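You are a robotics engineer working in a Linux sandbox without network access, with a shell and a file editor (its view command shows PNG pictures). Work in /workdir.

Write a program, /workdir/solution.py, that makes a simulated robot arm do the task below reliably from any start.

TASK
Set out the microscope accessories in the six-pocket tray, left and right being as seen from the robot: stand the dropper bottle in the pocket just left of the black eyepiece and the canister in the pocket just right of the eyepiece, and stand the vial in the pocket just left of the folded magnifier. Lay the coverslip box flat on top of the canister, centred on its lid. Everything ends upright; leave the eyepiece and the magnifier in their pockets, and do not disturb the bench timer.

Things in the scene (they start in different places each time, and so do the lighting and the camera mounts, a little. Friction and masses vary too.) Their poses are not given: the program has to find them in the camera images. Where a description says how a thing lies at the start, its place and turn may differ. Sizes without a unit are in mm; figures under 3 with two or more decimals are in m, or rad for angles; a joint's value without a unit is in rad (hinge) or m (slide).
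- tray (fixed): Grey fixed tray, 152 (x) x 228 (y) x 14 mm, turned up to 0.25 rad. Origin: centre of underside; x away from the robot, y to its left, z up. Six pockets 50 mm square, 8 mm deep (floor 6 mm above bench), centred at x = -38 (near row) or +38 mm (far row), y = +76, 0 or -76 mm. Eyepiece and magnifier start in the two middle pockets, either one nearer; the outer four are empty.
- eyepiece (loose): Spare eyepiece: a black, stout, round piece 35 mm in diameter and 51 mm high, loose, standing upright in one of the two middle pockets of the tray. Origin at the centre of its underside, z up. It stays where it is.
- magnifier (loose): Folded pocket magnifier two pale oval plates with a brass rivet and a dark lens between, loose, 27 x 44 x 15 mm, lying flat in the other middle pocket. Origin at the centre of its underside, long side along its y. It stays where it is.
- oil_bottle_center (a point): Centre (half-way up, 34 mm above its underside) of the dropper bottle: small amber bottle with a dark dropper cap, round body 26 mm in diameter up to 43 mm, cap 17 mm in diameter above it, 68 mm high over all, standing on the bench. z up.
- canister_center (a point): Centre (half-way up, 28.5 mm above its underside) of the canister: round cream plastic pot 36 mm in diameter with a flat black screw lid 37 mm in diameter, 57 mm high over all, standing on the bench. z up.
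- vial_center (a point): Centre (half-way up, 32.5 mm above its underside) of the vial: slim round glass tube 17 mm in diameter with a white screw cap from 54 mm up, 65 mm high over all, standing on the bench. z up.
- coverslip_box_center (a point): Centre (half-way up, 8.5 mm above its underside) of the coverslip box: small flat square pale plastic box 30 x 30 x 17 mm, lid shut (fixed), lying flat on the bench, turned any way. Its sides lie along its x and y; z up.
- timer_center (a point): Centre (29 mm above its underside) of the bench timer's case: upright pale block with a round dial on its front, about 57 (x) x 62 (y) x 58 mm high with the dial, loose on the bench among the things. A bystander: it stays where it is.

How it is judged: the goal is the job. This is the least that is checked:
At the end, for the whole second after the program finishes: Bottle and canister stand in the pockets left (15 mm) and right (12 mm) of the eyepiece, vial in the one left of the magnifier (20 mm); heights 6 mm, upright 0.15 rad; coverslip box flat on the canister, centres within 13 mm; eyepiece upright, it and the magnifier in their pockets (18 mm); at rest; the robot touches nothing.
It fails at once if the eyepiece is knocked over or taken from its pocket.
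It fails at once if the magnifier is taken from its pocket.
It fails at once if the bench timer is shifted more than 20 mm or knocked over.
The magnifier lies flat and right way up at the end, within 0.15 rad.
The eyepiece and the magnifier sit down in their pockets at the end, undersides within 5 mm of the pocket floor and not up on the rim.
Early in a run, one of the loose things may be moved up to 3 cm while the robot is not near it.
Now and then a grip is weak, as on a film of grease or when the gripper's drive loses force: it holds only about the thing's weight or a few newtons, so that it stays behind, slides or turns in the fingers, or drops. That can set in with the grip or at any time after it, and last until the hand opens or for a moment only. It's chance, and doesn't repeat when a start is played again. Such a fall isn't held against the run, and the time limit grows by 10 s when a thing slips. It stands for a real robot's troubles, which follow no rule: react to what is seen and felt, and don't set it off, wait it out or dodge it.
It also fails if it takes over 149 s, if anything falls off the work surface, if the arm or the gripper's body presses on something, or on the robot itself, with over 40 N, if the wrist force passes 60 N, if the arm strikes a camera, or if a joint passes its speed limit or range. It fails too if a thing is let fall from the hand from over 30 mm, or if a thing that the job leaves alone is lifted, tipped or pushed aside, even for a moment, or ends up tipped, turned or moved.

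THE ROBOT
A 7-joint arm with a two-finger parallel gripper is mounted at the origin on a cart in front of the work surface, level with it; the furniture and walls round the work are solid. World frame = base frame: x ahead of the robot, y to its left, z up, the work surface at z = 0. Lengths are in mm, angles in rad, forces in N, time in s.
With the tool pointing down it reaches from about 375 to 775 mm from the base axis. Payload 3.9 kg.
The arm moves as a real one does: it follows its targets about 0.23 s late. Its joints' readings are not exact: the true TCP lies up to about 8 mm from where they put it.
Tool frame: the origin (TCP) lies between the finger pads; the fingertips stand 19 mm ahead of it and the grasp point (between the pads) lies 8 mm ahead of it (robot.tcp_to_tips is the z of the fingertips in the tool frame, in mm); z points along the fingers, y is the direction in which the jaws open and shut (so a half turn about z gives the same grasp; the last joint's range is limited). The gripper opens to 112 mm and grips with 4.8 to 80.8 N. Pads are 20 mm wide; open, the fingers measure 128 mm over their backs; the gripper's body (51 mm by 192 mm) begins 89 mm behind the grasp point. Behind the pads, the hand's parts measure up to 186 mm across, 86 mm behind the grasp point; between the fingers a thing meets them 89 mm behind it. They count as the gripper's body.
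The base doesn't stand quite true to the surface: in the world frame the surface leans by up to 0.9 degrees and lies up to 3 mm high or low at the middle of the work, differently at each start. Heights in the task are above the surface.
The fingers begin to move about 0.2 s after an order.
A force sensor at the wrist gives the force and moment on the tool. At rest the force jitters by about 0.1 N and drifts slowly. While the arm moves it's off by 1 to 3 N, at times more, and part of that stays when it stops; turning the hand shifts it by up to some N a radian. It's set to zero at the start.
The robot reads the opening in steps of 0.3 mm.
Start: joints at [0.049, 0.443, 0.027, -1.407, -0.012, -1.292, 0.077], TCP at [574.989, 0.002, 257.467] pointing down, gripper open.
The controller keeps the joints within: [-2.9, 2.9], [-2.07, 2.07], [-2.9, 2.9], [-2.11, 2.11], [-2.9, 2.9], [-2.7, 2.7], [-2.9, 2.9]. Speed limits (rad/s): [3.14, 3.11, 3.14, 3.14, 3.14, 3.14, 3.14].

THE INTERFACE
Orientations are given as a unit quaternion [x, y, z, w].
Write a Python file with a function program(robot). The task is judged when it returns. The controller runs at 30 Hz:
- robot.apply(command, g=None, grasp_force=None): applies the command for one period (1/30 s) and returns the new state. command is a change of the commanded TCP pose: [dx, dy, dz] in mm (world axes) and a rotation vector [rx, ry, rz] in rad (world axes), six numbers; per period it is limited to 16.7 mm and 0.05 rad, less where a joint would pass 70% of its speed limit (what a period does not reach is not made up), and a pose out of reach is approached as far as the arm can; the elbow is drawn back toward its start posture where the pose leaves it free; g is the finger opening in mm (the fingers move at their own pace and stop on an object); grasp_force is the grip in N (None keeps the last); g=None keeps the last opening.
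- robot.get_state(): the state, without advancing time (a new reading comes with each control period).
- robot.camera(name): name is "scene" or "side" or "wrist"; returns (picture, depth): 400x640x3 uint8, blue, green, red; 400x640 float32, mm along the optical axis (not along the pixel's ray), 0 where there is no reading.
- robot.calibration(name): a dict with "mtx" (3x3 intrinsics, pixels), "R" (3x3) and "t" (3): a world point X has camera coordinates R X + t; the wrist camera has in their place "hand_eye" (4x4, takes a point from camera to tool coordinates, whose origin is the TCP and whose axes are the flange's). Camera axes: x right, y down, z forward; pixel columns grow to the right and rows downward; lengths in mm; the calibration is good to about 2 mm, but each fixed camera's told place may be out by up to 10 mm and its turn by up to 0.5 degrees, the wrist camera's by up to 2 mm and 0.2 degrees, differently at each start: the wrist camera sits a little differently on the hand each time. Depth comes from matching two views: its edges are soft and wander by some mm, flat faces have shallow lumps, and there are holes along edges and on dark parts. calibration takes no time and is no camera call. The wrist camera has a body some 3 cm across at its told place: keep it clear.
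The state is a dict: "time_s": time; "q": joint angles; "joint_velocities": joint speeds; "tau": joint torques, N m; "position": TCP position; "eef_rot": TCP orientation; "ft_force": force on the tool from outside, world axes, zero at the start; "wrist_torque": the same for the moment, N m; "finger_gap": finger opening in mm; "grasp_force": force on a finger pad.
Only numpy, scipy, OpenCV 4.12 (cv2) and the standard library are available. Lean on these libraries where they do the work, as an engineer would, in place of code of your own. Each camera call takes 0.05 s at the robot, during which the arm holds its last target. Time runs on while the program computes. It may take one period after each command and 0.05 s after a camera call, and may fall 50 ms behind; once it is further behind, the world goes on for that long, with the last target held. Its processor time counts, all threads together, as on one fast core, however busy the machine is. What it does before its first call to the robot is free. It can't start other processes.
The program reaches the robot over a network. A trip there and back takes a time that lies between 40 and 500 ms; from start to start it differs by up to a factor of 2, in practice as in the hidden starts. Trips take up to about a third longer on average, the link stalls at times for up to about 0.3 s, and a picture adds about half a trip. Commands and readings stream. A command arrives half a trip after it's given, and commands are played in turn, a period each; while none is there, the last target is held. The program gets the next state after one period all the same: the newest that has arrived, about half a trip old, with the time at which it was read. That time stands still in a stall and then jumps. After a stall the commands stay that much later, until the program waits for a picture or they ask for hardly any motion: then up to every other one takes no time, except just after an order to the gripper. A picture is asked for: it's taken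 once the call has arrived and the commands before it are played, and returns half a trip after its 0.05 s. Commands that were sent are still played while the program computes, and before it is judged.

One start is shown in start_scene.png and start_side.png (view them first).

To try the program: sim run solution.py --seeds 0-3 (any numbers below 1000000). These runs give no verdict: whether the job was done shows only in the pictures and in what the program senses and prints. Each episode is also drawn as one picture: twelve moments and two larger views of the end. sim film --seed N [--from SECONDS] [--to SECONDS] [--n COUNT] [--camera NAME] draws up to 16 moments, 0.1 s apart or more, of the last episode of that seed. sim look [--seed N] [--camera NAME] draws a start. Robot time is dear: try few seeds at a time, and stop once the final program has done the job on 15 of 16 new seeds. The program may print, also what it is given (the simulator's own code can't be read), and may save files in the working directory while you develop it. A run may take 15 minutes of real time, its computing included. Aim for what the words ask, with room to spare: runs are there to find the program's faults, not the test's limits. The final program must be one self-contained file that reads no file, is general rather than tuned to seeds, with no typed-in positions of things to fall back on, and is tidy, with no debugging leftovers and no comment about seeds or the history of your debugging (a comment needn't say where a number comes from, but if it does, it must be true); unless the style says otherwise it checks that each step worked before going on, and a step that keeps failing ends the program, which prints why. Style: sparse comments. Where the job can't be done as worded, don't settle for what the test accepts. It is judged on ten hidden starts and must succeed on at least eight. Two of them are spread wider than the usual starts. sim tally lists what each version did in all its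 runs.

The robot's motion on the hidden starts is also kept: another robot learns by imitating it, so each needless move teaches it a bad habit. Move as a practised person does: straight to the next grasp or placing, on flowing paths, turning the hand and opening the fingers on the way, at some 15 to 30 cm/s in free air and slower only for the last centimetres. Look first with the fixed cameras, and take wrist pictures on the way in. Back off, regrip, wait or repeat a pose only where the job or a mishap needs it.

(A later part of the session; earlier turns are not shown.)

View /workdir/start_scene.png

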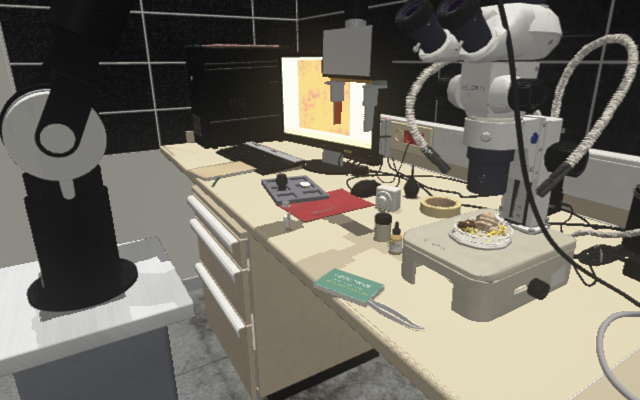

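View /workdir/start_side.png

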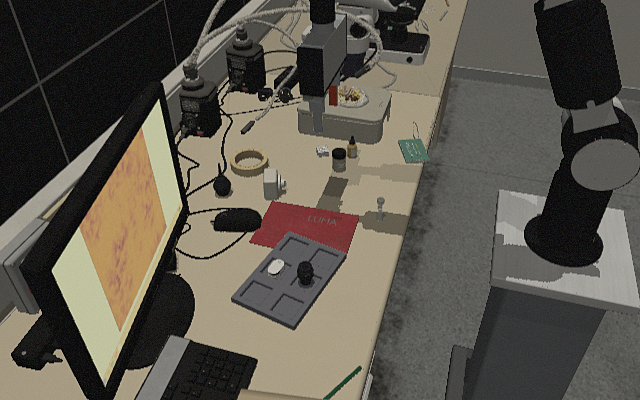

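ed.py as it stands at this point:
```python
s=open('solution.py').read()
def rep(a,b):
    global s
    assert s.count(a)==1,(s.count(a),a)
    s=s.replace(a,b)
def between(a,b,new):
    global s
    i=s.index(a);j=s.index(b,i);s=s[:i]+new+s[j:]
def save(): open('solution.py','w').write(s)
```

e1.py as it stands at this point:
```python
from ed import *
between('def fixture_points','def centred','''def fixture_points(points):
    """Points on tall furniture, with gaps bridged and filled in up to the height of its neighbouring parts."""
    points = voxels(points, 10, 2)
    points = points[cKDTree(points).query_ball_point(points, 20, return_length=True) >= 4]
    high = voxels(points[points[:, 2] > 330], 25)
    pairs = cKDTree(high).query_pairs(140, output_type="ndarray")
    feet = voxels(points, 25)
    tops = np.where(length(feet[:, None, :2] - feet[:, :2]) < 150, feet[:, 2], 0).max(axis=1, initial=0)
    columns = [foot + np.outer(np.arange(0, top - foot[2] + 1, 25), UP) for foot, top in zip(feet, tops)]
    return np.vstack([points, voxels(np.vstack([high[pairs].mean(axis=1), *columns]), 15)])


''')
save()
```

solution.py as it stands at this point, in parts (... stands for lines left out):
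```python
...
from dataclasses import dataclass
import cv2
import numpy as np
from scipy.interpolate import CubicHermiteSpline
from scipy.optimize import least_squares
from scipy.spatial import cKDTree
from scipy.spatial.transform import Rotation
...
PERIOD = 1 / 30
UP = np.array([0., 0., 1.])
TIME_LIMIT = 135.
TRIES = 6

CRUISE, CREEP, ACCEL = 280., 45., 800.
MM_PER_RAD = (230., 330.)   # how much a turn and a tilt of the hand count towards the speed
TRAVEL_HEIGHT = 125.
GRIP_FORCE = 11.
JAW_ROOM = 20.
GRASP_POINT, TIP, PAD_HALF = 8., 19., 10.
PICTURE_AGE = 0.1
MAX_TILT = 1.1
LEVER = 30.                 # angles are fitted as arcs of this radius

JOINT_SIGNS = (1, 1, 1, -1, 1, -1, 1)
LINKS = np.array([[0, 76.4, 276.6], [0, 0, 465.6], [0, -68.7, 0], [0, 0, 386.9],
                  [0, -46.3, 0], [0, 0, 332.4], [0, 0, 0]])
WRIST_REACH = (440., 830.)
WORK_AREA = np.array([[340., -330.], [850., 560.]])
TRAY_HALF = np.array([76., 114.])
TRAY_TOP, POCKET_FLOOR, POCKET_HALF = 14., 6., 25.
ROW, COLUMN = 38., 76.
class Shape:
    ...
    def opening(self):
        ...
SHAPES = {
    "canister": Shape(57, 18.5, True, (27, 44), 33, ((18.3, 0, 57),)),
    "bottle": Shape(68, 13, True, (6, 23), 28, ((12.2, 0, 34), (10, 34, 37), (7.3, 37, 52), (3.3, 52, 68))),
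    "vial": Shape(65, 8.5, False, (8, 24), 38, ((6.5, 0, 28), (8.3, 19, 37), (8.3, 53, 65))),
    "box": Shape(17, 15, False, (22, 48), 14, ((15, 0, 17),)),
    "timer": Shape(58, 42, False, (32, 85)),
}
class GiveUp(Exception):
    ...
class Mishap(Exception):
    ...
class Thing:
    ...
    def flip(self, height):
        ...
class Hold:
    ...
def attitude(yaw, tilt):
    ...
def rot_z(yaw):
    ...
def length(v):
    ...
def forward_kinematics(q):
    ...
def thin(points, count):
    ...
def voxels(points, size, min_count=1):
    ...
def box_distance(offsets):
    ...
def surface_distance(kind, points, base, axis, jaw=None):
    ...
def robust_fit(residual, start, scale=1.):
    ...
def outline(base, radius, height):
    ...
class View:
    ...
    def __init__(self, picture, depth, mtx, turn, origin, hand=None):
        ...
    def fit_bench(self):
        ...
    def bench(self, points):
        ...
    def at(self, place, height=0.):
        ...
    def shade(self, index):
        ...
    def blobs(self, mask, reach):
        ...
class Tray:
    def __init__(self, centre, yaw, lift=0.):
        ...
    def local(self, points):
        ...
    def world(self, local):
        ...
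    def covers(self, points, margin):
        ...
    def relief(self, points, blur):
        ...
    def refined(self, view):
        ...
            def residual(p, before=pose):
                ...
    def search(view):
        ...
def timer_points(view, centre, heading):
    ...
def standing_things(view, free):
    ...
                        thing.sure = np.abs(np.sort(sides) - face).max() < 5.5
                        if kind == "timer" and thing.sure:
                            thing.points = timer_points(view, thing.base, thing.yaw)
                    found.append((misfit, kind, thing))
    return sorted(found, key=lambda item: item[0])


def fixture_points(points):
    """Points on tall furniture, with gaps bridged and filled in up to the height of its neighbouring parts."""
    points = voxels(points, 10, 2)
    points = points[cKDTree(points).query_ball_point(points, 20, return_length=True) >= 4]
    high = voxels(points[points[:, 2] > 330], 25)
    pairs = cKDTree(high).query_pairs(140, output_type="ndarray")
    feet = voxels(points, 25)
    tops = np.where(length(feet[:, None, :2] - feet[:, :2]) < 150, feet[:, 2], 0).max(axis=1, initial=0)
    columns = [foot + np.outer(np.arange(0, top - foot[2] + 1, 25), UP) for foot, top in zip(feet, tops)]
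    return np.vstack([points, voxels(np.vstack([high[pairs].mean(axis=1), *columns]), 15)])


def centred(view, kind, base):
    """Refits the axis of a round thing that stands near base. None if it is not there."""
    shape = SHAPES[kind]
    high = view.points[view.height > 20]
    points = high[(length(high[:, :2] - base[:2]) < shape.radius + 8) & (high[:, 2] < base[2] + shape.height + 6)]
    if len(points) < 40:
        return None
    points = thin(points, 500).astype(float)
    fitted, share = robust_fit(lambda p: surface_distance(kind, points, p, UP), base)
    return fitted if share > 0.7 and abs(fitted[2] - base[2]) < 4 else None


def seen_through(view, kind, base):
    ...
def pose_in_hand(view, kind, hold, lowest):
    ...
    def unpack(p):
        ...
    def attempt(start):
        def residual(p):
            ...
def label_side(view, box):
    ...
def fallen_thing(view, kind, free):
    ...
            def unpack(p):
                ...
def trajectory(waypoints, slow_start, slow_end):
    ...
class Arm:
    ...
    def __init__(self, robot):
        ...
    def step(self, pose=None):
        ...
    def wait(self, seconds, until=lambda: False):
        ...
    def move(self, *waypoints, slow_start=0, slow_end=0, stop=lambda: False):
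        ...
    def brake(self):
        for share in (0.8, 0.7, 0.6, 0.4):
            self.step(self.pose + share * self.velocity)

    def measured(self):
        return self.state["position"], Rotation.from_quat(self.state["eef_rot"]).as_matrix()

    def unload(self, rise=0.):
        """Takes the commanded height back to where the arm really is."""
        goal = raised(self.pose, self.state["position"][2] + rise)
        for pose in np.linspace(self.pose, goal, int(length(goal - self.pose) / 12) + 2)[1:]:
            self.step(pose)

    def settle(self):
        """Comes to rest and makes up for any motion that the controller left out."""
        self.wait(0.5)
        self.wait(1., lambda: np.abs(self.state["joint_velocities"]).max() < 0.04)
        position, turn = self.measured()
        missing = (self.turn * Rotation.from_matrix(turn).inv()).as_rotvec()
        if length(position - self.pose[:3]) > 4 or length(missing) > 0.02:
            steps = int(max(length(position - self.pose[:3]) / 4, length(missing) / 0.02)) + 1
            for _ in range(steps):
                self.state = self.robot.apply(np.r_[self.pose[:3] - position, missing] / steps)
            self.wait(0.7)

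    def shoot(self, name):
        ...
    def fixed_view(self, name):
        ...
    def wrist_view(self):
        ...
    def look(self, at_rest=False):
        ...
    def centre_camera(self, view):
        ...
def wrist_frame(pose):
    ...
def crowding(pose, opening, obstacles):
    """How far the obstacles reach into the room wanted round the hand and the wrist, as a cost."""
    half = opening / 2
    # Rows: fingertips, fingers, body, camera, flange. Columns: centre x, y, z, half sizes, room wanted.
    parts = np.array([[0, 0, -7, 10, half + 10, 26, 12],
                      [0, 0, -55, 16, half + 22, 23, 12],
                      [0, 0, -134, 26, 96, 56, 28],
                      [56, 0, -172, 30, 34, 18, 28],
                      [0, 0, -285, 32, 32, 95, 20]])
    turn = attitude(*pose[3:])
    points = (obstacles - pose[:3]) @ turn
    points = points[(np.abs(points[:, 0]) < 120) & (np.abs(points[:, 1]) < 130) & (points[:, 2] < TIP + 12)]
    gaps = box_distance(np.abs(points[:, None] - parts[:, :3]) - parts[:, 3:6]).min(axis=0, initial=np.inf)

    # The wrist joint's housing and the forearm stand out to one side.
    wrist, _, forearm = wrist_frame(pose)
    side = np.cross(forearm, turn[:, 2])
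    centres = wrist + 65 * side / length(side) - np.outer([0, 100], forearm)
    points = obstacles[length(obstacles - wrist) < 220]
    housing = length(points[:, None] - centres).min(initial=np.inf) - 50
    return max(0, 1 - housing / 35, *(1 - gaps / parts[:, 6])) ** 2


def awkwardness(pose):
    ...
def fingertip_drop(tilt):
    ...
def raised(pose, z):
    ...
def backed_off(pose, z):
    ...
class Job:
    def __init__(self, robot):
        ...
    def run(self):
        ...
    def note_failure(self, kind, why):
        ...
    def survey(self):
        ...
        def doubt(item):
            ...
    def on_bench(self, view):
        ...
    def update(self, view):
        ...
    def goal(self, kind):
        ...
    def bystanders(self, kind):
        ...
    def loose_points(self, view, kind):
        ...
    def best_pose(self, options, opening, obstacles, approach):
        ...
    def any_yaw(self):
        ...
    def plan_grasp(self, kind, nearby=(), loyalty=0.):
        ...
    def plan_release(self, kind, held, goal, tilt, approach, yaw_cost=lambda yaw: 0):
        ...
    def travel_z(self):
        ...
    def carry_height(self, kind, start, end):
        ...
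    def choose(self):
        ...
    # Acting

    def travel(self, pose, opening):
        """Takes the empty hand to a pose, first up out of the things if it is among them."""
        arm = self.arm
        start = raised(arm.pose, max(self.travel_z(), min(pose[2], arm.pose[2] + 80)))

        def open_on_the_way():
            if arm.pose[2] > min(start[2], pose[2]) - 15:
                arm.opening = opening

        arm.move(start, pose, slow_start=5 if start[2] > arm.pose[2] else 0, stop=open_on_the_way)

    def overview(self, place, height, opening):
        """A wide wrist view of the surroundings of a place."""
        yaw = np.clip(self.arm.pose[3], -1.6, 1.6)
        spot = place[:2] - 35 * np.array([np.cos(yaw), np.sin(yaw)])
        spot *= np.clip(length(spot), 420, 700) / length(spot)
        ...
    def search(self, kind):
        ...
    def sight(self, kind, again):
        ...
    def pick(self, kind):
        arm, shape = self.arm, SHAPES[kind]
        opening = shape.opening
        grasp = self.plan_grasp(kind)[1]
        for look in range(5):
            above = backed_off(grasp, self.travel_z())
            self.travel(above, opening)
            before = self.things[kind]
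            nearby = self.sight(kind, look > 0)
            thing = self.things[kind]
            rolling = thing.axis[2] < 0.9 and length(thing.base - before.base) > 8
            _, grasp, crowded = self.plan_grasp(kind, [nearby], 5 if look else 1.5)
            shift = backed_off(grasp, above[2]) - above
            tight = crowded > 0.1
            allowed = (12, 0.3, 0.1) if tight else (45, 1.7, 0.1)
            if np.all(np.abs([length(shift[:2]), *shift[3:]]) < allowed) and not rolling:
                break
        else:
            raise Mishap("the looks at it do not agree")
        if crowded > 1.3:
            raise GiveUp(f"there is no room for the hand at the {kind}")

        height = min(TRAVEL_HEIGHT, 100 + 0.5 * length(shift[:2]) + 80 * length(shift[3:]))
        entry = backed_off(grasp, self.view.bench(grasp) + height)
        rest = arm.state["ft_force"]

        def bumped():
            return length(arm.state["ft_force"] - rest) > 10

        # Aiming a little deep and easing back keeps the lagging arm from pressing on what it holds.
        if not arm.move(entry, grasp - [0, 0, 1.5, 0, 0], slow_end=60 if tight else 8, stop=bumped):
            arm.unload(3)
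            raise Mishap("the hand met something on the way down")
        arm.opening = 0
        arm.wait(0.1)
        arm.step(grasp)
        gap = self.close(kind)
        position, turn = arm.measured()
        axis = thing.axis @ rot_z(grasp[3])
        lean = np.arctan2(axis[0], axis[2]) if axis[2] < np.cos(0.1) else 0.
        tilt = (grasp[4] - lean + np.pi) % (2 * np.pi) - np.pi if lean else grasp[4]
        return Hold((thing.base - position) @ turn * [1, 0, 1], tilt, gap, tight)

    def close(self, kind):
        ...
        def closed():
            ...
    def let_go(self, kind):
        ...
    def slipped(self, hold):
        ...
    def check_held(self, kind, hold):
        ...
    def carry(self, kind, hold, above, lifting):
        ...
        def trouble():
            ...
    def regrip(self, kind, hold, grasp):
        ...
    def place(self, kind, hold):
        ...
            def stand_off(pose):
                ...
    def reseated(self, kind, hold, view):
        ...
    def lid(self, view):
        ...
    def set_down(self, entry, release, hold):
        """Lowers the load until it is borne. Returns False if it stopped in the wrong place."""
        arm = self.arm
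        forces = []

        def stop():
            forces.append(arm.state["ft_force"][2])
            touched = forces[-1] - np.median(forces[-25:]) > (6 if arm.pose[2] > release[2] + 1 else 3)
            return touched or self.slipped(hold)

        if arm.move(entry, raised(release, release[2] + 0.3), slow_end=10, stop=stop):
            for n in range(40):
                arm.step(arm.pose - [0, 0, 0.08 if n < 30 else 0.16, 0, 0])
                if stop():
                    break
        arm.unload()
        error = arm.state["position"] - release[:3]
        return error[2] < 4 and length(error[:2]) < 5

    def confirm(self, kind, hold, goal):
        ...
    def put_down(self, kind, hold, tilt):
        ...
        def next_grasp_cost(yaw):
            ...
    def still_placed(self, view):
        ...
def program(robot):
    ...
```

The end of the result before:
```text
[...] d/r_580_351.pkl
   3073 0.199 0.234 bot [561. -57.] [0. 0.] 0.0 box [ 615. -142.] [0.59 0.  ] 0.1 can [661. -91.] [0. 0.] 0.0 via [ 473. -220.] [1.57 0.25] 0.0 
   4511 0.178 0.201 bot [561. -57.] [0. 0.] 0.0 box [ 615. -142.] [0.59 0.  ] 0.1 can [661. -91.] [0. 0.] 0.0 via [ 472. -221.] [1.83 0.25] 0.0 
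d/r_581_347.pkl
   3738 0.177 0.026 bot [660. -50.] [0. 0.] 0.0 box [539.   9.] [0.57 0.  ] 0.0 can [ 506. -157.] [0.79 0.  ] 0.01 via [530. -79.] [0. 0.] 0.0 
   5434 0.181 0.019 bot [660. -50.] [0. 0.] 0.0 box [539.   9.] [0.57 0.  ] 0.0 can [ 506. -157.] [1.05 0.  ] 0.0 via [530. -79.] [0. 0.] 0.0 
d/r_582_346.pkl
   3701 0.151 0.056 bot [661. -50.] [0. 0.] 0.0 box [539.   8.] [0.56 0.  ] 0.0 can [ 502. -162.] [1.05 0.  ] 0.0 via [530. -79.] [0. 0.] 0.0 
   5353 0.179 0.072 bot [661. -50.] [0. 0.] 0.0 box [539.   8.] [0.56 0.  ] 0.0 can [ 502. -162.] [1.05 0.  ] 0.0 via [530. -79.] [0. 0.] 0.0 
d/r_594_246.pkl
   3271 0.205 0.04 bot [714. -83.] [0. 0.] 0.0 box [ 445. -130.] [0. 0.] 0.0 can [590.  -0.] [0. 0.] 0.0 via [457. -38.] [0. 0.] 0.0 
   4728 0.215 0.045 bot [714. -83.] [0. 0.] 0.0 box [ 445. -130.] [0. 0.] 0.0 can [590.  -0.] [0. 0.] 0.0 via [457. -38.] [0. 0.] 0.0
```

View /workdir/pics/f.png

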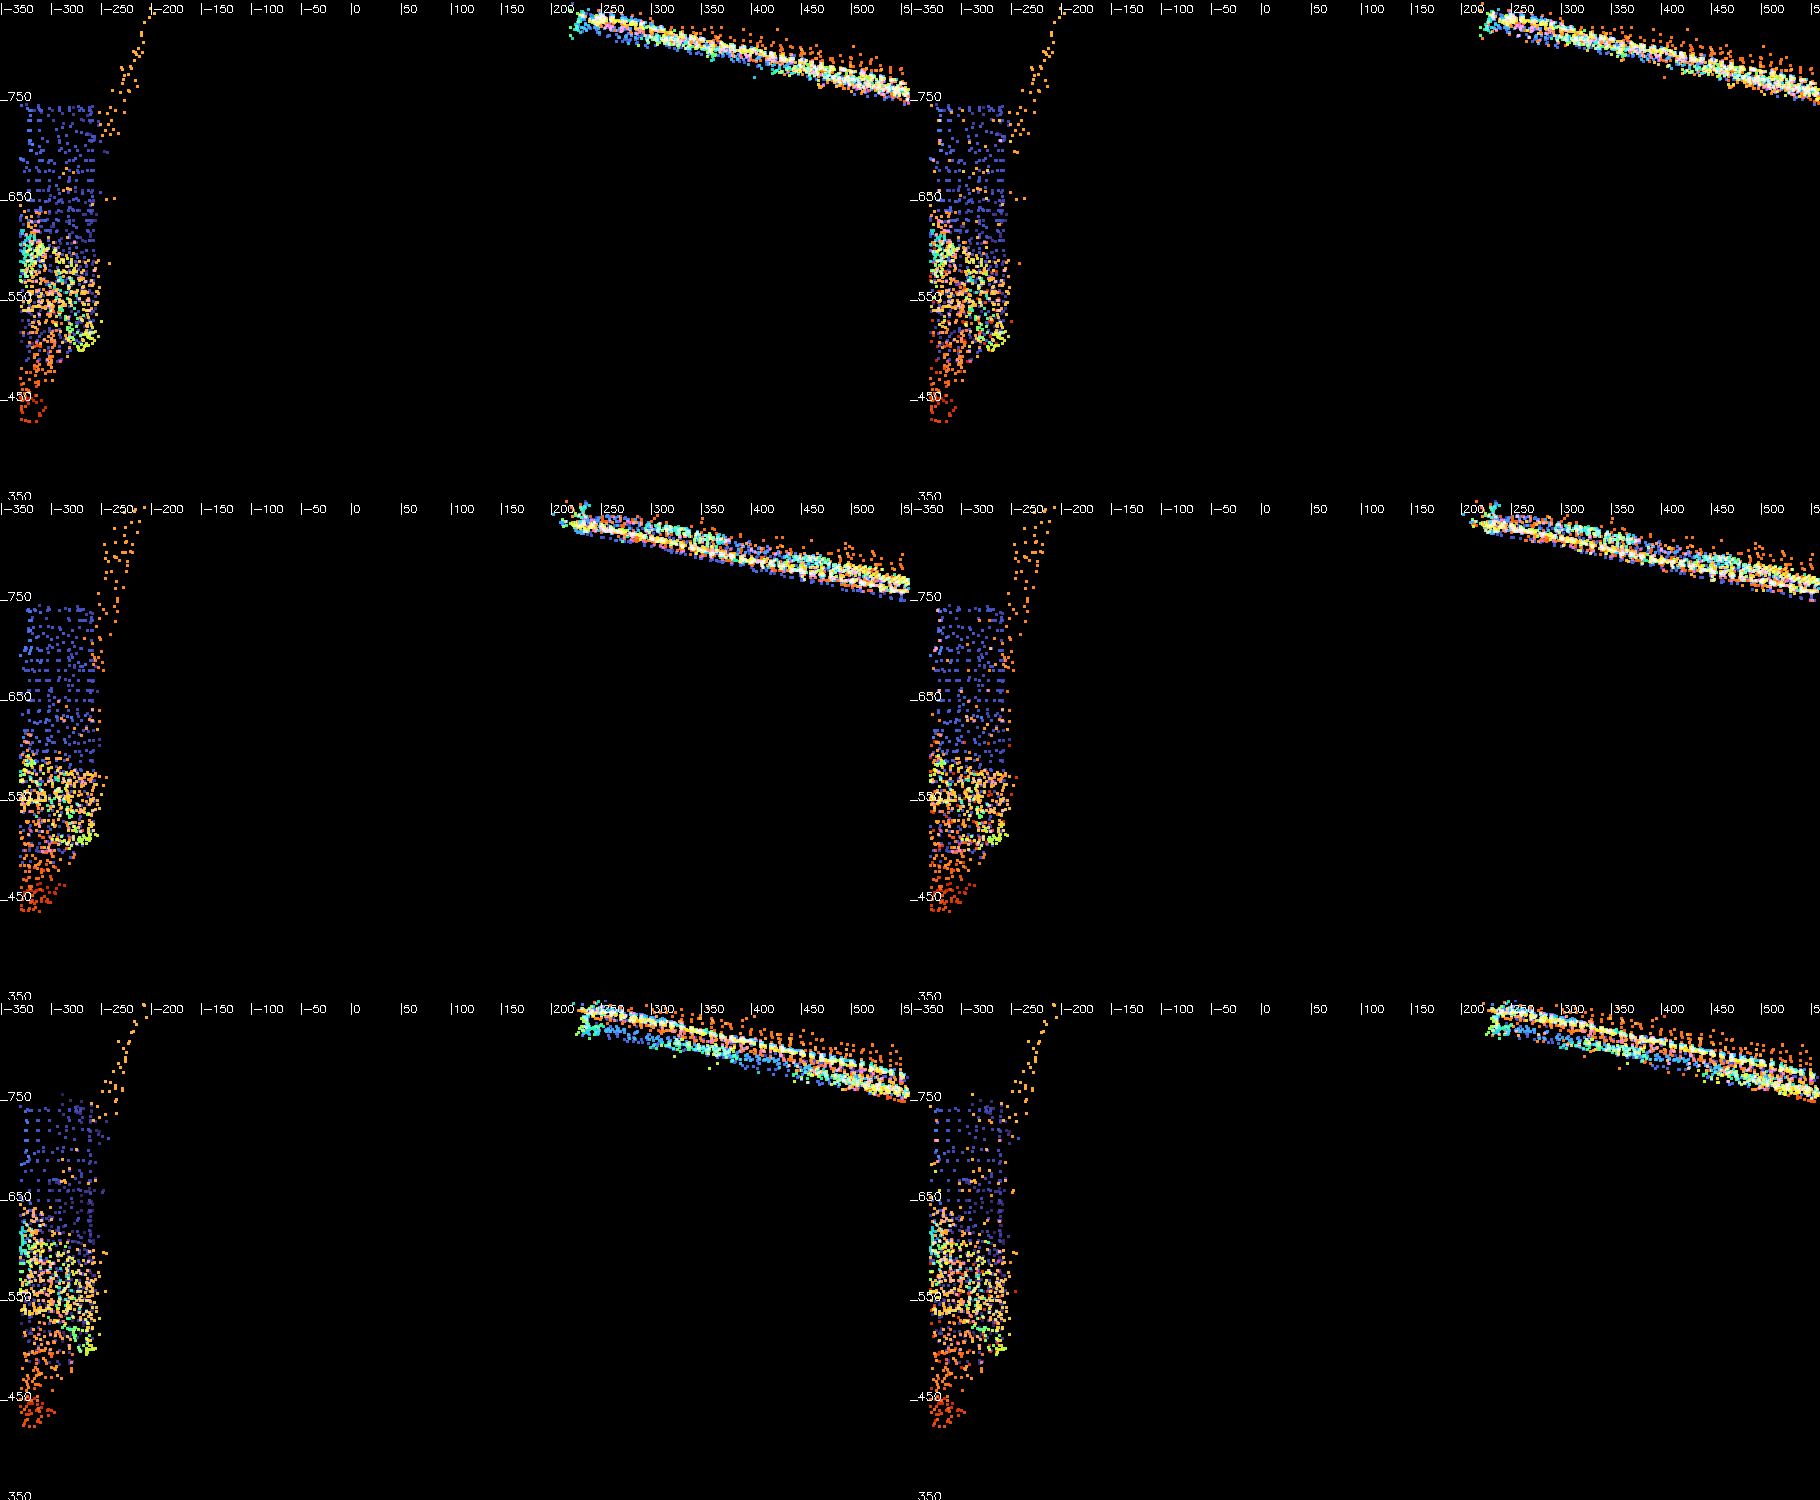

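```bash
cd /workdir && cp solution.py sol_v2.py && cat > e1.py <<'E'
from ed import *
between('def fixture_points','def centred','''def fixture_points(points):
    """Points on tall furniture, which counts as solid between its low and its high parts."""
    points = voxels(points, 10, 2)
    points = points[cKDTree(points).query_ball_point(points, 20, return_length=True) >= 4]
    high = voxels(points[points[:, 2] > 330], 25)
    bridges = high[cKDTree(high).query_pairs(140, output_type="ndarray")].mean(axis=1)
    coarse = voxels(points, 25)
    apart = length(coarse[:, None, :2] - coarse[:, :2])
    columns = [np.c_[np.tile(point[:2], (len(levels), 1)), levels] for point, reach in zip(coarse, apart)
               for levels in [np.arange(coarse[reach < 60, 2].min(), coarse[reach < 150, 2].max() + 1, 25)]]
    return np.vstack([points, voxels(np.vstack([bridges, *columns]), 15)])


''')
save()
E
python3 e1.py; sed -i 's/sol_v1/sol_v2/' t5.py; python3 t5.py | awk 'NR%3==1{f=$0} NR%3==2{a=$0;$1=$2=$3="";x=$0} NR%3==0{b=$0;$1=$2=$3="";if(x!=$0)print f"\n"a"\n"b}'
```

```text
d/r_560_339.pkl
   5073 0.328 0.112 bot [556. -30.] [0. 0.] 0.0 box [646. -65.] [-0.43  0.  ] 0.0 can [610.  10.] [0. 0.] 0.0 via [ 693. -183.] [1.83 0.  ] 0.0 
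   5190 0.233 0.08 bot [556. -30.] [0. 0.] 0.0 box [646. -65.] [-0.43  0.  ] 0.0 can [610.  10.] [0. 0.] 0.0 via [ 693. -183.] [1.83 0.  ] 0.04 
d/r_484_296.pkl
   4976 0.192 0.033 bot [636.   7.] [0. 0.] 0.0 box [521. -53.] [-0.75  0.  ] 0.0 can [ 514. -149.] [-0.52  0.  ] 0.0 via [ 461. -128.] [0. 0.] 0.0 
   5242 0.194 0.035 bot [636.   7.] [0. 0.] 0.0 box [521. -53.] [-0.75  0.  ] 0.0 can [ 514. -149.] [-0.52  0.  ] 0.04 via [ 461. -128.] [0. 0.] 0.0 
d/r_504_265.pkl
   4384 0.196 0.088 bot [599. -83.] [0. 0.] 0.0 box [459.   5.] [-0.63  0.  ] 0.0 can [ 546. -174.] [1.31 0.  ] 0.0 via [625.   3.] [0. 0.] 0.0 
   4695 0.241 0.099 bot [599. -83.] [0. 0.] 0.0 box [459.   5.] [-0.63  0.  ] 0.0 can [ 546. -174.] [1.31 0.  ] 0.01 via [625.   3.] [0. 0.] 0.0 
d/r_524_314.pkl
   4633 0.212 0.037 bot [648. -98.] [0. 0.] 0.0 box [ 485. -202.] [1.38 0.25] 0.02 can [692.  16.] [0. 0.] 0.0 via [516.  14.] [0. 0.] 0.0 
   5016 0.223 0.047 bot [648. -98.] [0. 0.] 0.0 box [ 485. -202.] [1.38 0.25] 0.01 can [692.  16.] [0. 0.] 0.0 via [516.  14.] [0. 0.] 0.0 
d/r_552_213.pkl
   4673 0.193 0.028 bot [ 495. -131.] [-0.52  0.  ] 0.0 box [447. -25.] [0.38 0.  ] 0.0 can [637.  -2.] [0. 0.] 0.0 via [588. -70.] [0. 0.] 0.0 
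   4879 0.242 0.062 bot [ 495. -131.] [-0.26  0.  ] 0.01 box [447. -25.] [0.38 0.  ] 0.0 can [637.  -2.] [0. 0.] 0.0 via [588. -70.] [0. 0.] 0.0 
d/r_553_174.pkl
   5233 0.214 0.114 bot [ 538. -113.] [0. 0.] 0.01 box [ 615. -173.] [0.93 0.  ] 0.19 can [559. -50.] [0.52 0.  ] 0.0 via [ 482. -187.] [1.57 0.  ] 0.0 
   5468 0.232 0.097 bot [ 538. -113.] [0. 0.] 0.01 box [ 612. -178.] [0.93 0.  ] 0.68 can [559. -50.] [0.52 0.  ] 0.0 via [ 482. -187.] [1.57 0.  ] 0.0 
d/r_554_173.pkl
   5233 0.218 0.145 bot [ 538. -113.] [0. 0.] 0.01 box [ 615. -173.] [0.93 0.  ] 0.19 can [559. -50.] [0.52 0.  ] 0.0 via [ 482. -187.] [1.57 0.  ] 0.0 
   5468 0.273 0.13 bot [ 538. -113.] [0. 0.] 0.01 box [ 612. -178.] [0.93 0.  ] 0.68 can [559. -50.] [0.52 0.  ] 0.0 via [ 482. -187.] [1.57 0.  ] 0.0 
d/r_555_172.pkl
   5269 0.203 0.105 bot [ 538. -112.] [0. 0.] 0.01 box [ 614. -174.] [0.92 0.5 ] 0.02 can [559. -49.] [0.52 0.  ] 0.0 via [ 482. -188.] [1.57 0.  ] 0.0 
   5459 0.241 0.125 bot [ 538. -112.] [0. 0.] 0.01 box [ 618. -169.] [0.92 0.5 ] 0.22 can [559. -49.] [0.52 0.  ] 0.0 via [ 482. -188.] [1.57 0.  ] 0.0 
d/r_557_360.pkl
   4626 0.197 0.067 bot [498.   7.] [0. 0.] 0.0 box [ 634. -114.] [0.43 0.  ] 0.0 can [ 468. -172.] [-0.26  0.  ] 0.0 via [ 666. -178.] [1.31 0.  ] 0.0 
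   4755 0.183 0.092 bot [498.   7.] [0. 0.] 0.0 box [ 634. -114.] [0.43 0.  ] 0.0 can [ 468. -172.] [-0.26  0.  ] 0.0 via [ 666. -178.] [1.83 0.  ] 0.08 
d/r_560_339.pkl
   5073 0.161 0.087 bot [556. -30.] [0. 0.] 0.0 box [646. -65.] [-0.43  0.  ] 0.0 can [610.  10.] [0. 0.] 0.0 via [ 693. -183.] [1.83 0.  ] 0.0 
   5190 0.226 0.154 bot [556. -30.] [0. 0.] 0.0 box [646. -65.] [-0.43  0.  ] 0.0 can [610.  10.] [0. 0.] 0.0 via [ 693. -183.] [1.83 0.  ] 0.04 
d/r_565_332.pkl
   4737 0.233 0.063 bot [ 581. -149.] [0.79 0.  ] 0.0 box [ 689. -210.] [1.41 0.25] 0.04 can [ 480. -175.] [1.31 0.  ] 0.0 via [616.  18.] [0. 0.] 0.0 
   4880 0.297 0.089 bot [ 581. -149.] [0.79 0.  ] 0.0 box [ 690. -208.] [1.41 0.5 ] 0.09 can [ 480. -175.] [1.31 0.  ] 0.01 via [616.  18.] [0. 0.] 0.0 
d/r_581_347.pkl
   5434 0.231 0.03 bot [660. -50.] [0. 0.] 0.0 box [539.   9.] [0.57 0.  ] 0.0 can [ 506. -157.] [1.05 0.  ] 0.0 via [530. -79.] [0. 0.] 0.0 
   5696 0.247 0.032 bot [660. -50.] [0. 0.] 0.0 box [539.   9.] [0.57 0.  ] 0.0 can [ 506. -157.] [1.31 0.  ] 0.0 via [530. -79.] [0. 0.] 0.0 
d/r_582_346.pkl
   5353 0.205 0.081 bot [661. -50.] [0. 0.] 0.0 box [539.   8.] [0.56 0.  ] 0.0 can [ 502. -162.] [1.05 0.  ] 0.0 via [530. -79.] [0. 0.] 0.0 
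   5611 0.248 0.097 bot [661. -50.] [0. 0.] 0.0 box [539.   8.] [0.56 0.  ] 0.0 can [ 502. -162.] [1.31 0.  ] 0.0 via [530. -79.] [0. 0.] 0.0
```

```bash
cd /workdir && cat > e1.py <<'E'
from ed import *
between('def fixture_points','def centred','''def fixture_points(points):
    """Points on tall furniture, which counts as solid between its low and its high parts."""
    points = voxels(points, 10, 2)
    points = points[cKDTree(points).query_ball_point(points, 20, return_length=True) >= 4]
    high = voxels(points[points[:, 2] > 330], 25)
    filling = [high[cKDTree(high).query_pairs(140, output_type="ndarray")].mean(axis=1)]
    core = points[cKDTree(points).query(voxels(points, 25, 2), 12)[1]].mean(axis=1)
    for point in core:
        apart = length(core[:, :2] - point[:2])
        levels = np.arange(core[apart < 70, 2].min(), core[apart < 150, 2].max(), 25)
        filling.append(point + np.outer(levels - point[2], UP))
    return np.vstack([points, voxels(np.vstack(filling), 15)])


''')
save()
E
python3 e1.py; sed -i 's/sol_v2/sol_v1/' t5.py; sed -i 's/row+=\[view.*/row+=[np.hstack([view(j.fixtures,1,0,(-350,-150),(350,850),2,(120,320)),view(j.fixtures,0,2,(350,850),(0,500),1,(-330,-200))])]/' t5.py; python3 t5.py | awk 'NR%3==1{f=$0} NR%3==2{a=$0;$1=$2=$3="";x=$0} NR%3==0{b=$0;$1=$2=$3="";if(x!=$0)print f"\n"a"\n"b}'
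```

View /workdir/pics/f.png

```text
d/r_560_339.pkl
   3483 0.227 0.063 bot [556. -30.] [0. 0.] 0.0 box [646. -65.] [-0.43  0.  ] 0.0 can [610.  10.] [0. 0.] 0.0 via [ 693. -183.] [0.52 0.  ] 0.0 
   4833 0.237 0.1 bot [556. -30.] [0. 0.] 0.0 box [646. -65.] [-0.43  0.  ] 0.0 can [610.  10.] [0. 0.] 0.0 via [ 693. -183.] [1.83 0.  ] 0.0 
d/r_490_258.pkl
   3699 0.195 0.185 bot [612. -82.] [0. 0.] 0.0 box [680.  -7.] [-0.7  0. ] 0.0 can [ 610. -197.] [1.31 0.  ] 0.04 via [ 499. -210.] [1.31 0.25] 0.0 
   5237 0.234 0.329 bot [612. -82.] [0. 0.] 0.0 box [680.  -7.] [-0.7  0. ] 0.0 can [ 610. -197.] [1.57 0.  ] 0.08 via [ 498. -210.] [1.57 0.25] 0.0 
d/r_504_265.pkl
   3118 0.186 0.066 bot [599. -83.] [0. 0.] 0.0 box [459.   5.] [-0.63  0.  ] 0.0 can [ 546. -174.] [1.05 0.  ] 0.0 via [625.   3.] [0. 0.] 0.0 
   4263 0.2 0.102 bot [599. -83.] [0. 0.] 0.0 box [459.   5.] [-0.63  0.  ] 0.0 can [ 546. -174.] [1.31 0.  ] 0.0 via [625.   3.] [0. 0.] 0.0 
d/r_524_314.pkl
   3185 0.2 0.047 bot [648. -98.] [0. 0.] 0.0 box [ 484. -208.] [1.38 0.25] 0.0 can [692.  16.] [0. 0.] 0.0 via [516.  14.] [0. 0.] 0.0 
   4552 0.237 0.056 bot [648. -98.] [0. 0.] 0.0 box [ 485. -202.] [1.38 0.25] 0.03 can [692.  16.] [0. 0.] 0.0 via [516.  14.] [0. 0.] 0.0 
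d/r_553_174.pkl
   3512 0.189 0.125 bot [ 538. -113.] [0. 0.] 0.01 box [ 613. -176.] [0.93 0.25] 0.0 can [559. -50.] [0.52 0.  ] 0.0 via [ 482. -187.] [1.57 0.  ] 0.0 
   5015 0.195 0.103 bot [ 538. -113.] [0. 0.] 0.01 box [ 615. -173.] [0.93 0.  ] 0.19 can [559. -50.] [0.52 0.  ] 0.0 via [ 482. -187.] [1.57 0.  ] 0.0 
d/r_554_173.pkl
   3512 0.206 0.113 bot [ 538. -113.] [0. 0.] 0.01 box [ 613. -176.] [0.93 0.25] 0.0 can [559. -50.] [0.52 0.  ] 0.0 via [ 482. -187.] [1.57 0.  ] 0.0 
   5015 0.277 0.131 bot [ 538. -113.] [0. 0.] 0.01 box [ 615. -173.] [0.93 0.  ] 0.19 can [559. -50.] [0.52 0.  ] 0.0 via [ 482. -187.] [1.57 0.  ] 0.0 
d/r_555_172.pkl
   3571 0.197 0.095 bot [ 538. -112.] [0. 0.] 0.01 box [ 613. -176.] [0.92 0.25] 0.0 can [559. -49.] [0.52 0.  ] 0.0 via [ 482. -188.] [1.57 0.  ] 0.0 
   5049 0.216 0.129 bot [ 538. -112.] [0. 0.] 0.01 box [ 615. -172.] [0.92 0.  ] 0.12 can [559. -49.] [0.52 0.  ] 0.0 via [ 482. -188.] [1.57 0.  ] 0.0 
d/r_557_360.pkl
   3151 0.185 0.028 bot [498.   7.] [0. 0.] 0.0 box [ 634. -114.] [0.43 0.  ] 0.0 can [ 468. -172.] [-0.26  0.  ] 0.0 via [ 666. -178.] [0. 0.] 0.0 
   4369 0.225 0.079 bot [498.   7.] [0. 0.] 0.0 box [ 634. -114.] [0.43 0.  ] 0.0 can [ 468. -172.] [-0.26  0.  ] 0.0 via [ 666. -178.] [1.57 0.  ] 0.01 
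d/r_560_339.pkl
   3483 0.27 0.054 bot [556. -30.] [0. 0.] 0.0 box [646. -65.] [-0.43  0.  ] 0.0 can [610.  10.] [0. 0.] 0.0 via [ 693. -183.] [0.52 0.  ] 0.0 
   4833 0.234 0.137 bot [556. -30.] [0. 0.] 0.0 box [646. -65.] [-0.43  0.  ] 0.0 can [610.  10.] [0. 0.] 0.0 via [ 693. -183.] [1.83 0.  ] 0.0 
d/r_565_332.pkl
   3175 0.233 0.046 bot [ 581. -149.] [0.52 0.  ] 0.0 box [ 689. -210.] [1.41 0.25] 0.0 can [ 480. -175.] [1.31 0.  ] 0.0 via [616.  18.] [0. 0.] 0.0 
   4482 0.242 0.085 bot [ 581. -149.] [0.79 0.  ] 0.0 box [ 691. -202.] [1.41 0.5 ] 0.05 can [ 480. -175.] [1.31 0.  ] 0.0 via [616.  18.] [0. 0.] 0.0 
d/r_569_269.pkl
   2823 0.18 0.036 bot [473.   9.] [0. 0.] 0.0 box [ 611. -191.] [-1.02 -0.25] 0.05 can [ 594. -137.] [-0.26  0.  ] 0.01 via [614. -23.] [0. 0.] 0.0 
   3927 0.194 0.044 bot [473.   9.] [0. 0.] 0.0 box [ 611. -191.] [-1.02 -0.25] 0.13 can [ 594. -137.] [-0.26  0.  ] 0.01 via [614. -23.] [0. 0.] 0.0 
d/r_580_351.pkl
   3073 0.181 0.184 bot [561. -57.] [0. 0.] 0.0 box [ 615. -142.] [0.59 0.  ] 0.1 can [661. -91.] [0. 0.] 0.0 via [ 473. -220.] [1.57 0.25] 0.0 
   4279 0.249 0.298 bot [561. -57.] [0. 0.] 0.0 box [ 615. -142.] [0.59 0.  ] 0.1 can [661. -91.] [0. 0.] 0.0 via [ 472. -221.] [1.83 0.25] 0.0 
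d/r_581_347.pkl
   3738 0.197 0.03 bot [660. -50.] [0. 0.] 0.0 box [539.   9.] [0.57 0.  ] 0.0 can [ 506. -157.] [0.79 0.  ] 0.01 via [530. -79.] [0. 0.] 0.0 
   5223 0.219 0.03 bot [660. -50.] [0. 0.] 0.0 box [539.   9.] [0.57 0.  ] 0.0 can [ 506. -157.] [1.31 0.  ] 0.0 via [530. -79.] [0. 0.] 0.0 
d/r_582_346.pkl
   3701 0.237 0.102 bot [661. -50.] [0. 0.] 0.0 box [539.   8.] [0.56 0.  ] 0.0 can [ 502. -162.] [1.05 0.  ] 0.0 via [530. -79.] [0. 0.] 0.0 
   5199 0.208 0.077 bot [661. -50.] [0. 0.] 0.0 box [539.   8.] [0.56 0.  ] 0.0 can [ 502. -162.] [1.31 0.  ] 0.0 via [530. -79.] [0. 0.] 0.0
```

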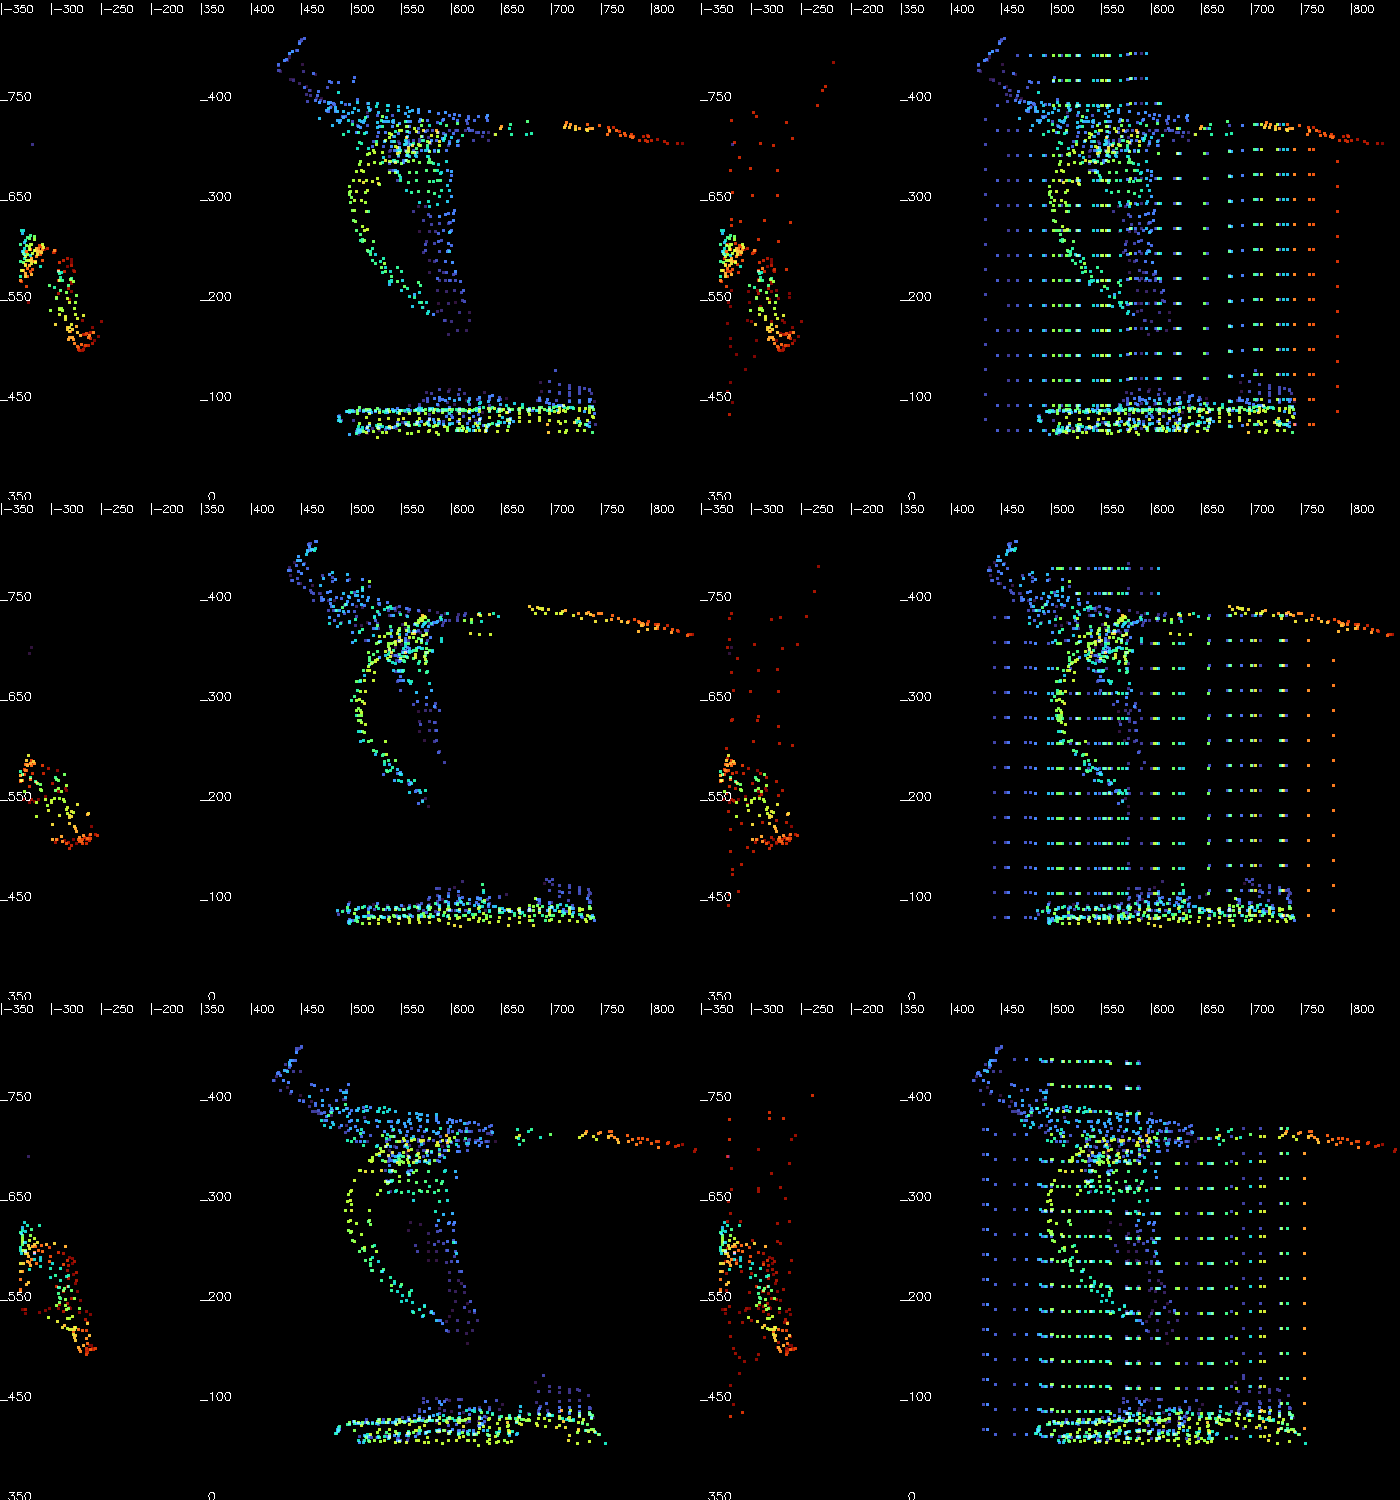

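```bash
cd /workdir && cat > t6.py <<'E'
import pickle,glob,numpy as np
from scipy.spatial.transform import Rotation as Ro
np.set_printoptions(precision=0,suppress=True,linewidth=200)
C=np.array([[x,y,z] for x in(-25.5,25.5) for y in(-96,96) for z in(-81,-190)])
for f in sorted(glob.glob('d/r_*.pkl')):
    L,P,cal=pickle.load(open(f,'rb'))
    pos=np.array([l['position'] for l in L]);R=Ro.from_quat([l['eef_rot'] for l in L]).as_matrix();F=np.array([l['ft_force'] for l in L])
    W=pos[:,None]+np.einsum('nij,kj->nki',R,C);n,k=np.unravel_index(W[:,:,1].argmin(),W.shape[:2])
    free=[i for i in range(len(L)) if L[i]['grasp_force']<.5]
    print(f,W[n,k],F[n],'max free |F|',np.linalg.norm(F[free],axis=1).max().round(1),np.percentile(np.linalg.norm(F[free],axis=1),99).round(1))
E
python3 t6.py
```

```text
d/r_484_296.pkl [ 475. -245.  188.] [-0.  0.  1.] max free |F| 3.1 2.4
d/r_490_258.pkl [ 695. -249.  211.] [-1. -1. -0.] max free |F| 2.4 2.1
d/r_502_251.pkl [ 664. -222.  318.] [ 1. -0.  1.] max free |F| 2.5 2.2
d/r_504_265.pkl [ 638. -226.  322.] [0. 1. 0.] max free |F| 2.5 2.2
d/r_504_307.pkl [ 704. -151.  146.] [-0.  0. -1.] max free |F| 3.0 2.3
d/r_509_350.pkl [ 610. -128.  388.] [ 0. -0. -0.] max free |F| 2.6 1.9
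d/r_524_314.pkl [ 540. -269.  239.] [-1. -1. -0.] max free |F| 2.6 2.0
d/r_541_287.pkl [ 572. -218.  127.] [ 0. -0.  0.] max free |F| 2.8 2.4
d/r_550_213.pkl [ 610. -171.  187.] [ 0. -0. -0.] max free |F| 2.4 2.0
d/r_552_213.pkl [ 610. -172.  176.] [-0.  1. -2.] max free |F| 2.4 2.2
d/r_553_174.pkl [ 457. -289.  147.] [-0. -0.  0.] max free |F| 2.6 1.9
d/r_554_173.pkl [ 563. -214.  125.] [-0. -0. -0.] max free |F| 2.9 2.0
d/r_554_212.pkl [ 610. -170.  188.] [-0.  0.  0.] max free |F| 2.5 2.3
d/r_555_172.pkl [ 394. -240.  134.] [-0.  0.  3.] max free |F| 2.8 2.1
d/r_557_360.pkl [ 606. -259.  130.] [ 0. -0.  0.] max free |F| 2.2 1.8
d/r_560_339.pkl [ 695. -276.  319.] [-5. 30.  8.] max free |F| 37.2 35.1
d/r_565_332.pkl [ 606. -253.  236.] [-1. -0. -0.] max free |F| 3.2 2.4
d/r_568_264.pkl [ 477. -243.  158.] [ 0.  0. -0.] max free |F| 3.1 2.3
d/r_569_269.pkl [ 523. -241.  108.] [-0. -0. -0.] max free |F| 3.1 2.2
d/r_570_263.pkl [ 477. -245.  158.] [ 1. -0. -0.] max free |F| 2.9 2.4
d/r_570_264.pkl [ 478. -243.  160.] [ 0.  0. -0.] max free |F| 3.6 2.2
d/r_580_351.pkl [ 567. -233.  139.] [ 0. -0.  7.] max free |F| 3.0 2.6
d/r_581_347.pkl [ 576. -233.  148.] [ 0.  0. -0.] max free |F| 2.9 2.2
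d/r_582_346.pkl [ 404. -195.  149.] [ 0. -1. -0.] max free |F| 2.8 2.0
d/r_594_246.pkl [ 472. -235.  129.] [-0. -0. -1.] max free |F| 2.6 2.3
```

```bash
cd /workdir && cat > e1.py <<'E'
from ed import *
rep('''GRIP_FORCE = 11.
''','''GRIP_FORCE, BUMP_FORCE = 11., 11.
''')
between('    def unload(self','    def settle','''    def bumped(self):
        return length(self.state["ft_force"]) > BUMP_FORCE

    def fall_back(self, goal):
        """Takes the commanded pose, which runs ahead of the arm, quickly back to the goal."""
        for pose in np.linspace(self.pose, goal, int(length(goal - self.pose) / 12) + 2)[1:]:
            self.step(pose)

''')
rep('''        arm.unload()
''','''        arm.fall_back(raised(arm.pose, arm.state["position"][2]))
''')
rep('''        def open_on_the_way():
            if arm.pose[2] > min(start[2], pose[2]) - 15:
                arm.opening = opening

        arm.move(start, pose, slow_start=5 if start[2] > arm.pose[2] else 0, stop=open_on_the_way)
''','''        def open_and_feel():
            if arm.pose[2] > min(start[2], pose[2]) - 15:
                arm.opening = opening
                return arm.bumped()
            return False

        if not arm.move(start, pose, slow_start=5 if start[2] > arm.pose[2] else 0, stop=open_and_feel):
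            self.back_away()
            raise Mishap("the hand met something on the way")

    def back_away(self):
        """Gets clear after a bump. A bump from the side adds an obstacle beside the hand's body."""
        arm = self.arm
        away = arm.state["ft_force"] / length(arm.state["ft_force"])
        position, turn = arm.measured()
        arm.fall_back(np.r_[position + 3 * away, arm.pose[3:]])
        clear = raised(arm.pose, self.travel_z())
        if abs(away[2]) < 0.7:
            corner = position + turn @ (BODY_CENTRE - np.sign(away @ turn) * BODY_HALF * [1, 1, 0])
            self.fixtures = np.vstack([self.fixtures, corner + np.outer(np.arange(-90, 91, 30), UP)])
        arm.move(clear, clear + np.r_[30 * away[:2], 0, 0, 0], slow_start=5)
        arm.settle()
''')
between('''        rest = arm.state["ft_force"]
''','''        # Aiming a little deep''','')
rep('''stop=bumped):
            arm.unload(3)
''','''stop=arm.bumped):
            self.back_away()
''')
rep('''PICTURE_AGE = 0.1
''','''BODY_CENTRE, BODY_HALF = np.array([0, 0, -134]), np.array([26, 96, 56])
PICTURE_AGE = 0.1
''')
rep("[0, 0, -134, 26, 96, 56, 28]","[*BODY_CENTRE, *BODY_HALF, 28]")
save()
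E
python3 e1.py; grep -n "unload" solution.py; cat solution.py rec_tail.py > dev.py; cp dev.py dev2.py; sed -n '/^def fixture_points/,/^def centred/p' sol_v1.py | head -n -1 >> dev2.py; sim run dev2.py --seeds 205 | cut -c1-170 | head -30;  sim run solution.py --seeds 205
```

```text
seed 205: ran (41.29 s, 0.69 s of it while the program computed)
  peaks (forces smoothed over 0.04 s; joint_speed as a share of its limit): {'wrist_N': 14.82, 'joint_speed': 0.23}
  printed:
        2.36 sight ('bottle', array([555.46, -32.98,   5.75]), array([0., 0., 1.]))
        3.84 pick ('bottle', array([555.46, -32.98,  41.75,   0.  ,   0.  ]), array([-0.45, -0.  , 36.85]), 0.0, 25.7)
        6.64 pose_in_hand (array([-0.05,  0.  , 37.28]), 0.035)
        8.44 set_down (True, array([534.72, 420.18,  50.66,   0.  ,   0.  ]), array([ 0.66, -0.2 , -0.16]), array([559.51, 339.04]), -0.162, 0.1)
        8.99 pose_in_hand (array([ 0.42,  0.  , 37.17]), 0.03)
        12.27 sight ('vial', array([ 693.13, -186.8 ,    7.46]), array([0., 0., 1.]))
    13.3 s, vial: the hand met something on the way down
        15.28 sight ('vial', array([ 694.19, -188.22,    6.88]), array([0., 0., 1.]))
        16.57 pick ('vial', array([ 694.19, -188.22,   52.88,   -0.52,    0.  ]), array([-0.45,  0.  , 46.59]), 0.0, 16.5)
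        19.86 pose_in_hand (array([ 0.7 ,  0.  , 46.91]), 0.032)
        21.86 set_down (True, array([609.87, 407.13,  61.22,  -0.52,   0.  ]), array([ 0.52, -0.15, -0.6 ]), array([559.71, 338.48]), -0.162, 0.1)
        22.38 pose_in_hand (array([ 0.51,  0.  , 46.91]), 0.008)
        24.95 sight ('canister', array([608.06,   9.41,   6.21]), array([0., 0., 1.]))
        26.27 pick ('canister', array([608.06,   9.41,  47.21,  -0.52,   0.  ]), array([-0.26,  0.  , 42.08]), 0.0, 36.6)
        28.27 pose_in_hand (array([ 0.65,  0.  , 42.66]), 0.003)
        29.87 set_down (True, array([511.98, 268.44,  54.32,  -0.52,   0.  ]), array([ 0.65, -0.25, -0.06]), array([561.5 , 337.46]), -0.162, 0.1)
        30.4 pose_in_hand (array([ 1.07,  0.  , 42.58]), -0.0)
        32.6 sight ('box', array([634.99, -43.76,   6.77]), array([0., 0., 1.]))
        34.01 pick ('box', array([634.99, -43.76,  28.77,  -0.44,   0.  ]), array([-0.46,  0.  , 22.96]), 0.0, 30.4)
        36.39 pose_in_hand (array([ 0.59,  0.  , 24.17]), 0.019)
        36.39 lid [ 1.49 -0.86 -0.44]
        37.83 set_down (True, array([513.9 , 267.82,  92.  ,  -0.44,   0.  ]), array([ 1.27, -1.07,  0.62]), array([561.71, 337.79]), -0.161, 0.1)
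        38.66 pose_in_hand (array([ 0.88,  0.  , 24.04]), 0.011)
    Done 39.8333
    /workdir/d/r_562_339.pkl
seed 205 drawn, picture: /workdir/pics/film_53_205.png
1 run
seed 205: ran (43.18 s, 0.55 s of it while the program computed)
  peaks (forces smoothed over 0.04 s; joint_speed as a share of its limit): {'wrist_N': 19.07, 'joint_speed': 0.37}
  printed:
    33.0 s, box: the grip went weak and it shifted
    Done after 41.9 s.
seed 205 drawn, picture: /workdir/pics/film_54_205.png
1 run
```

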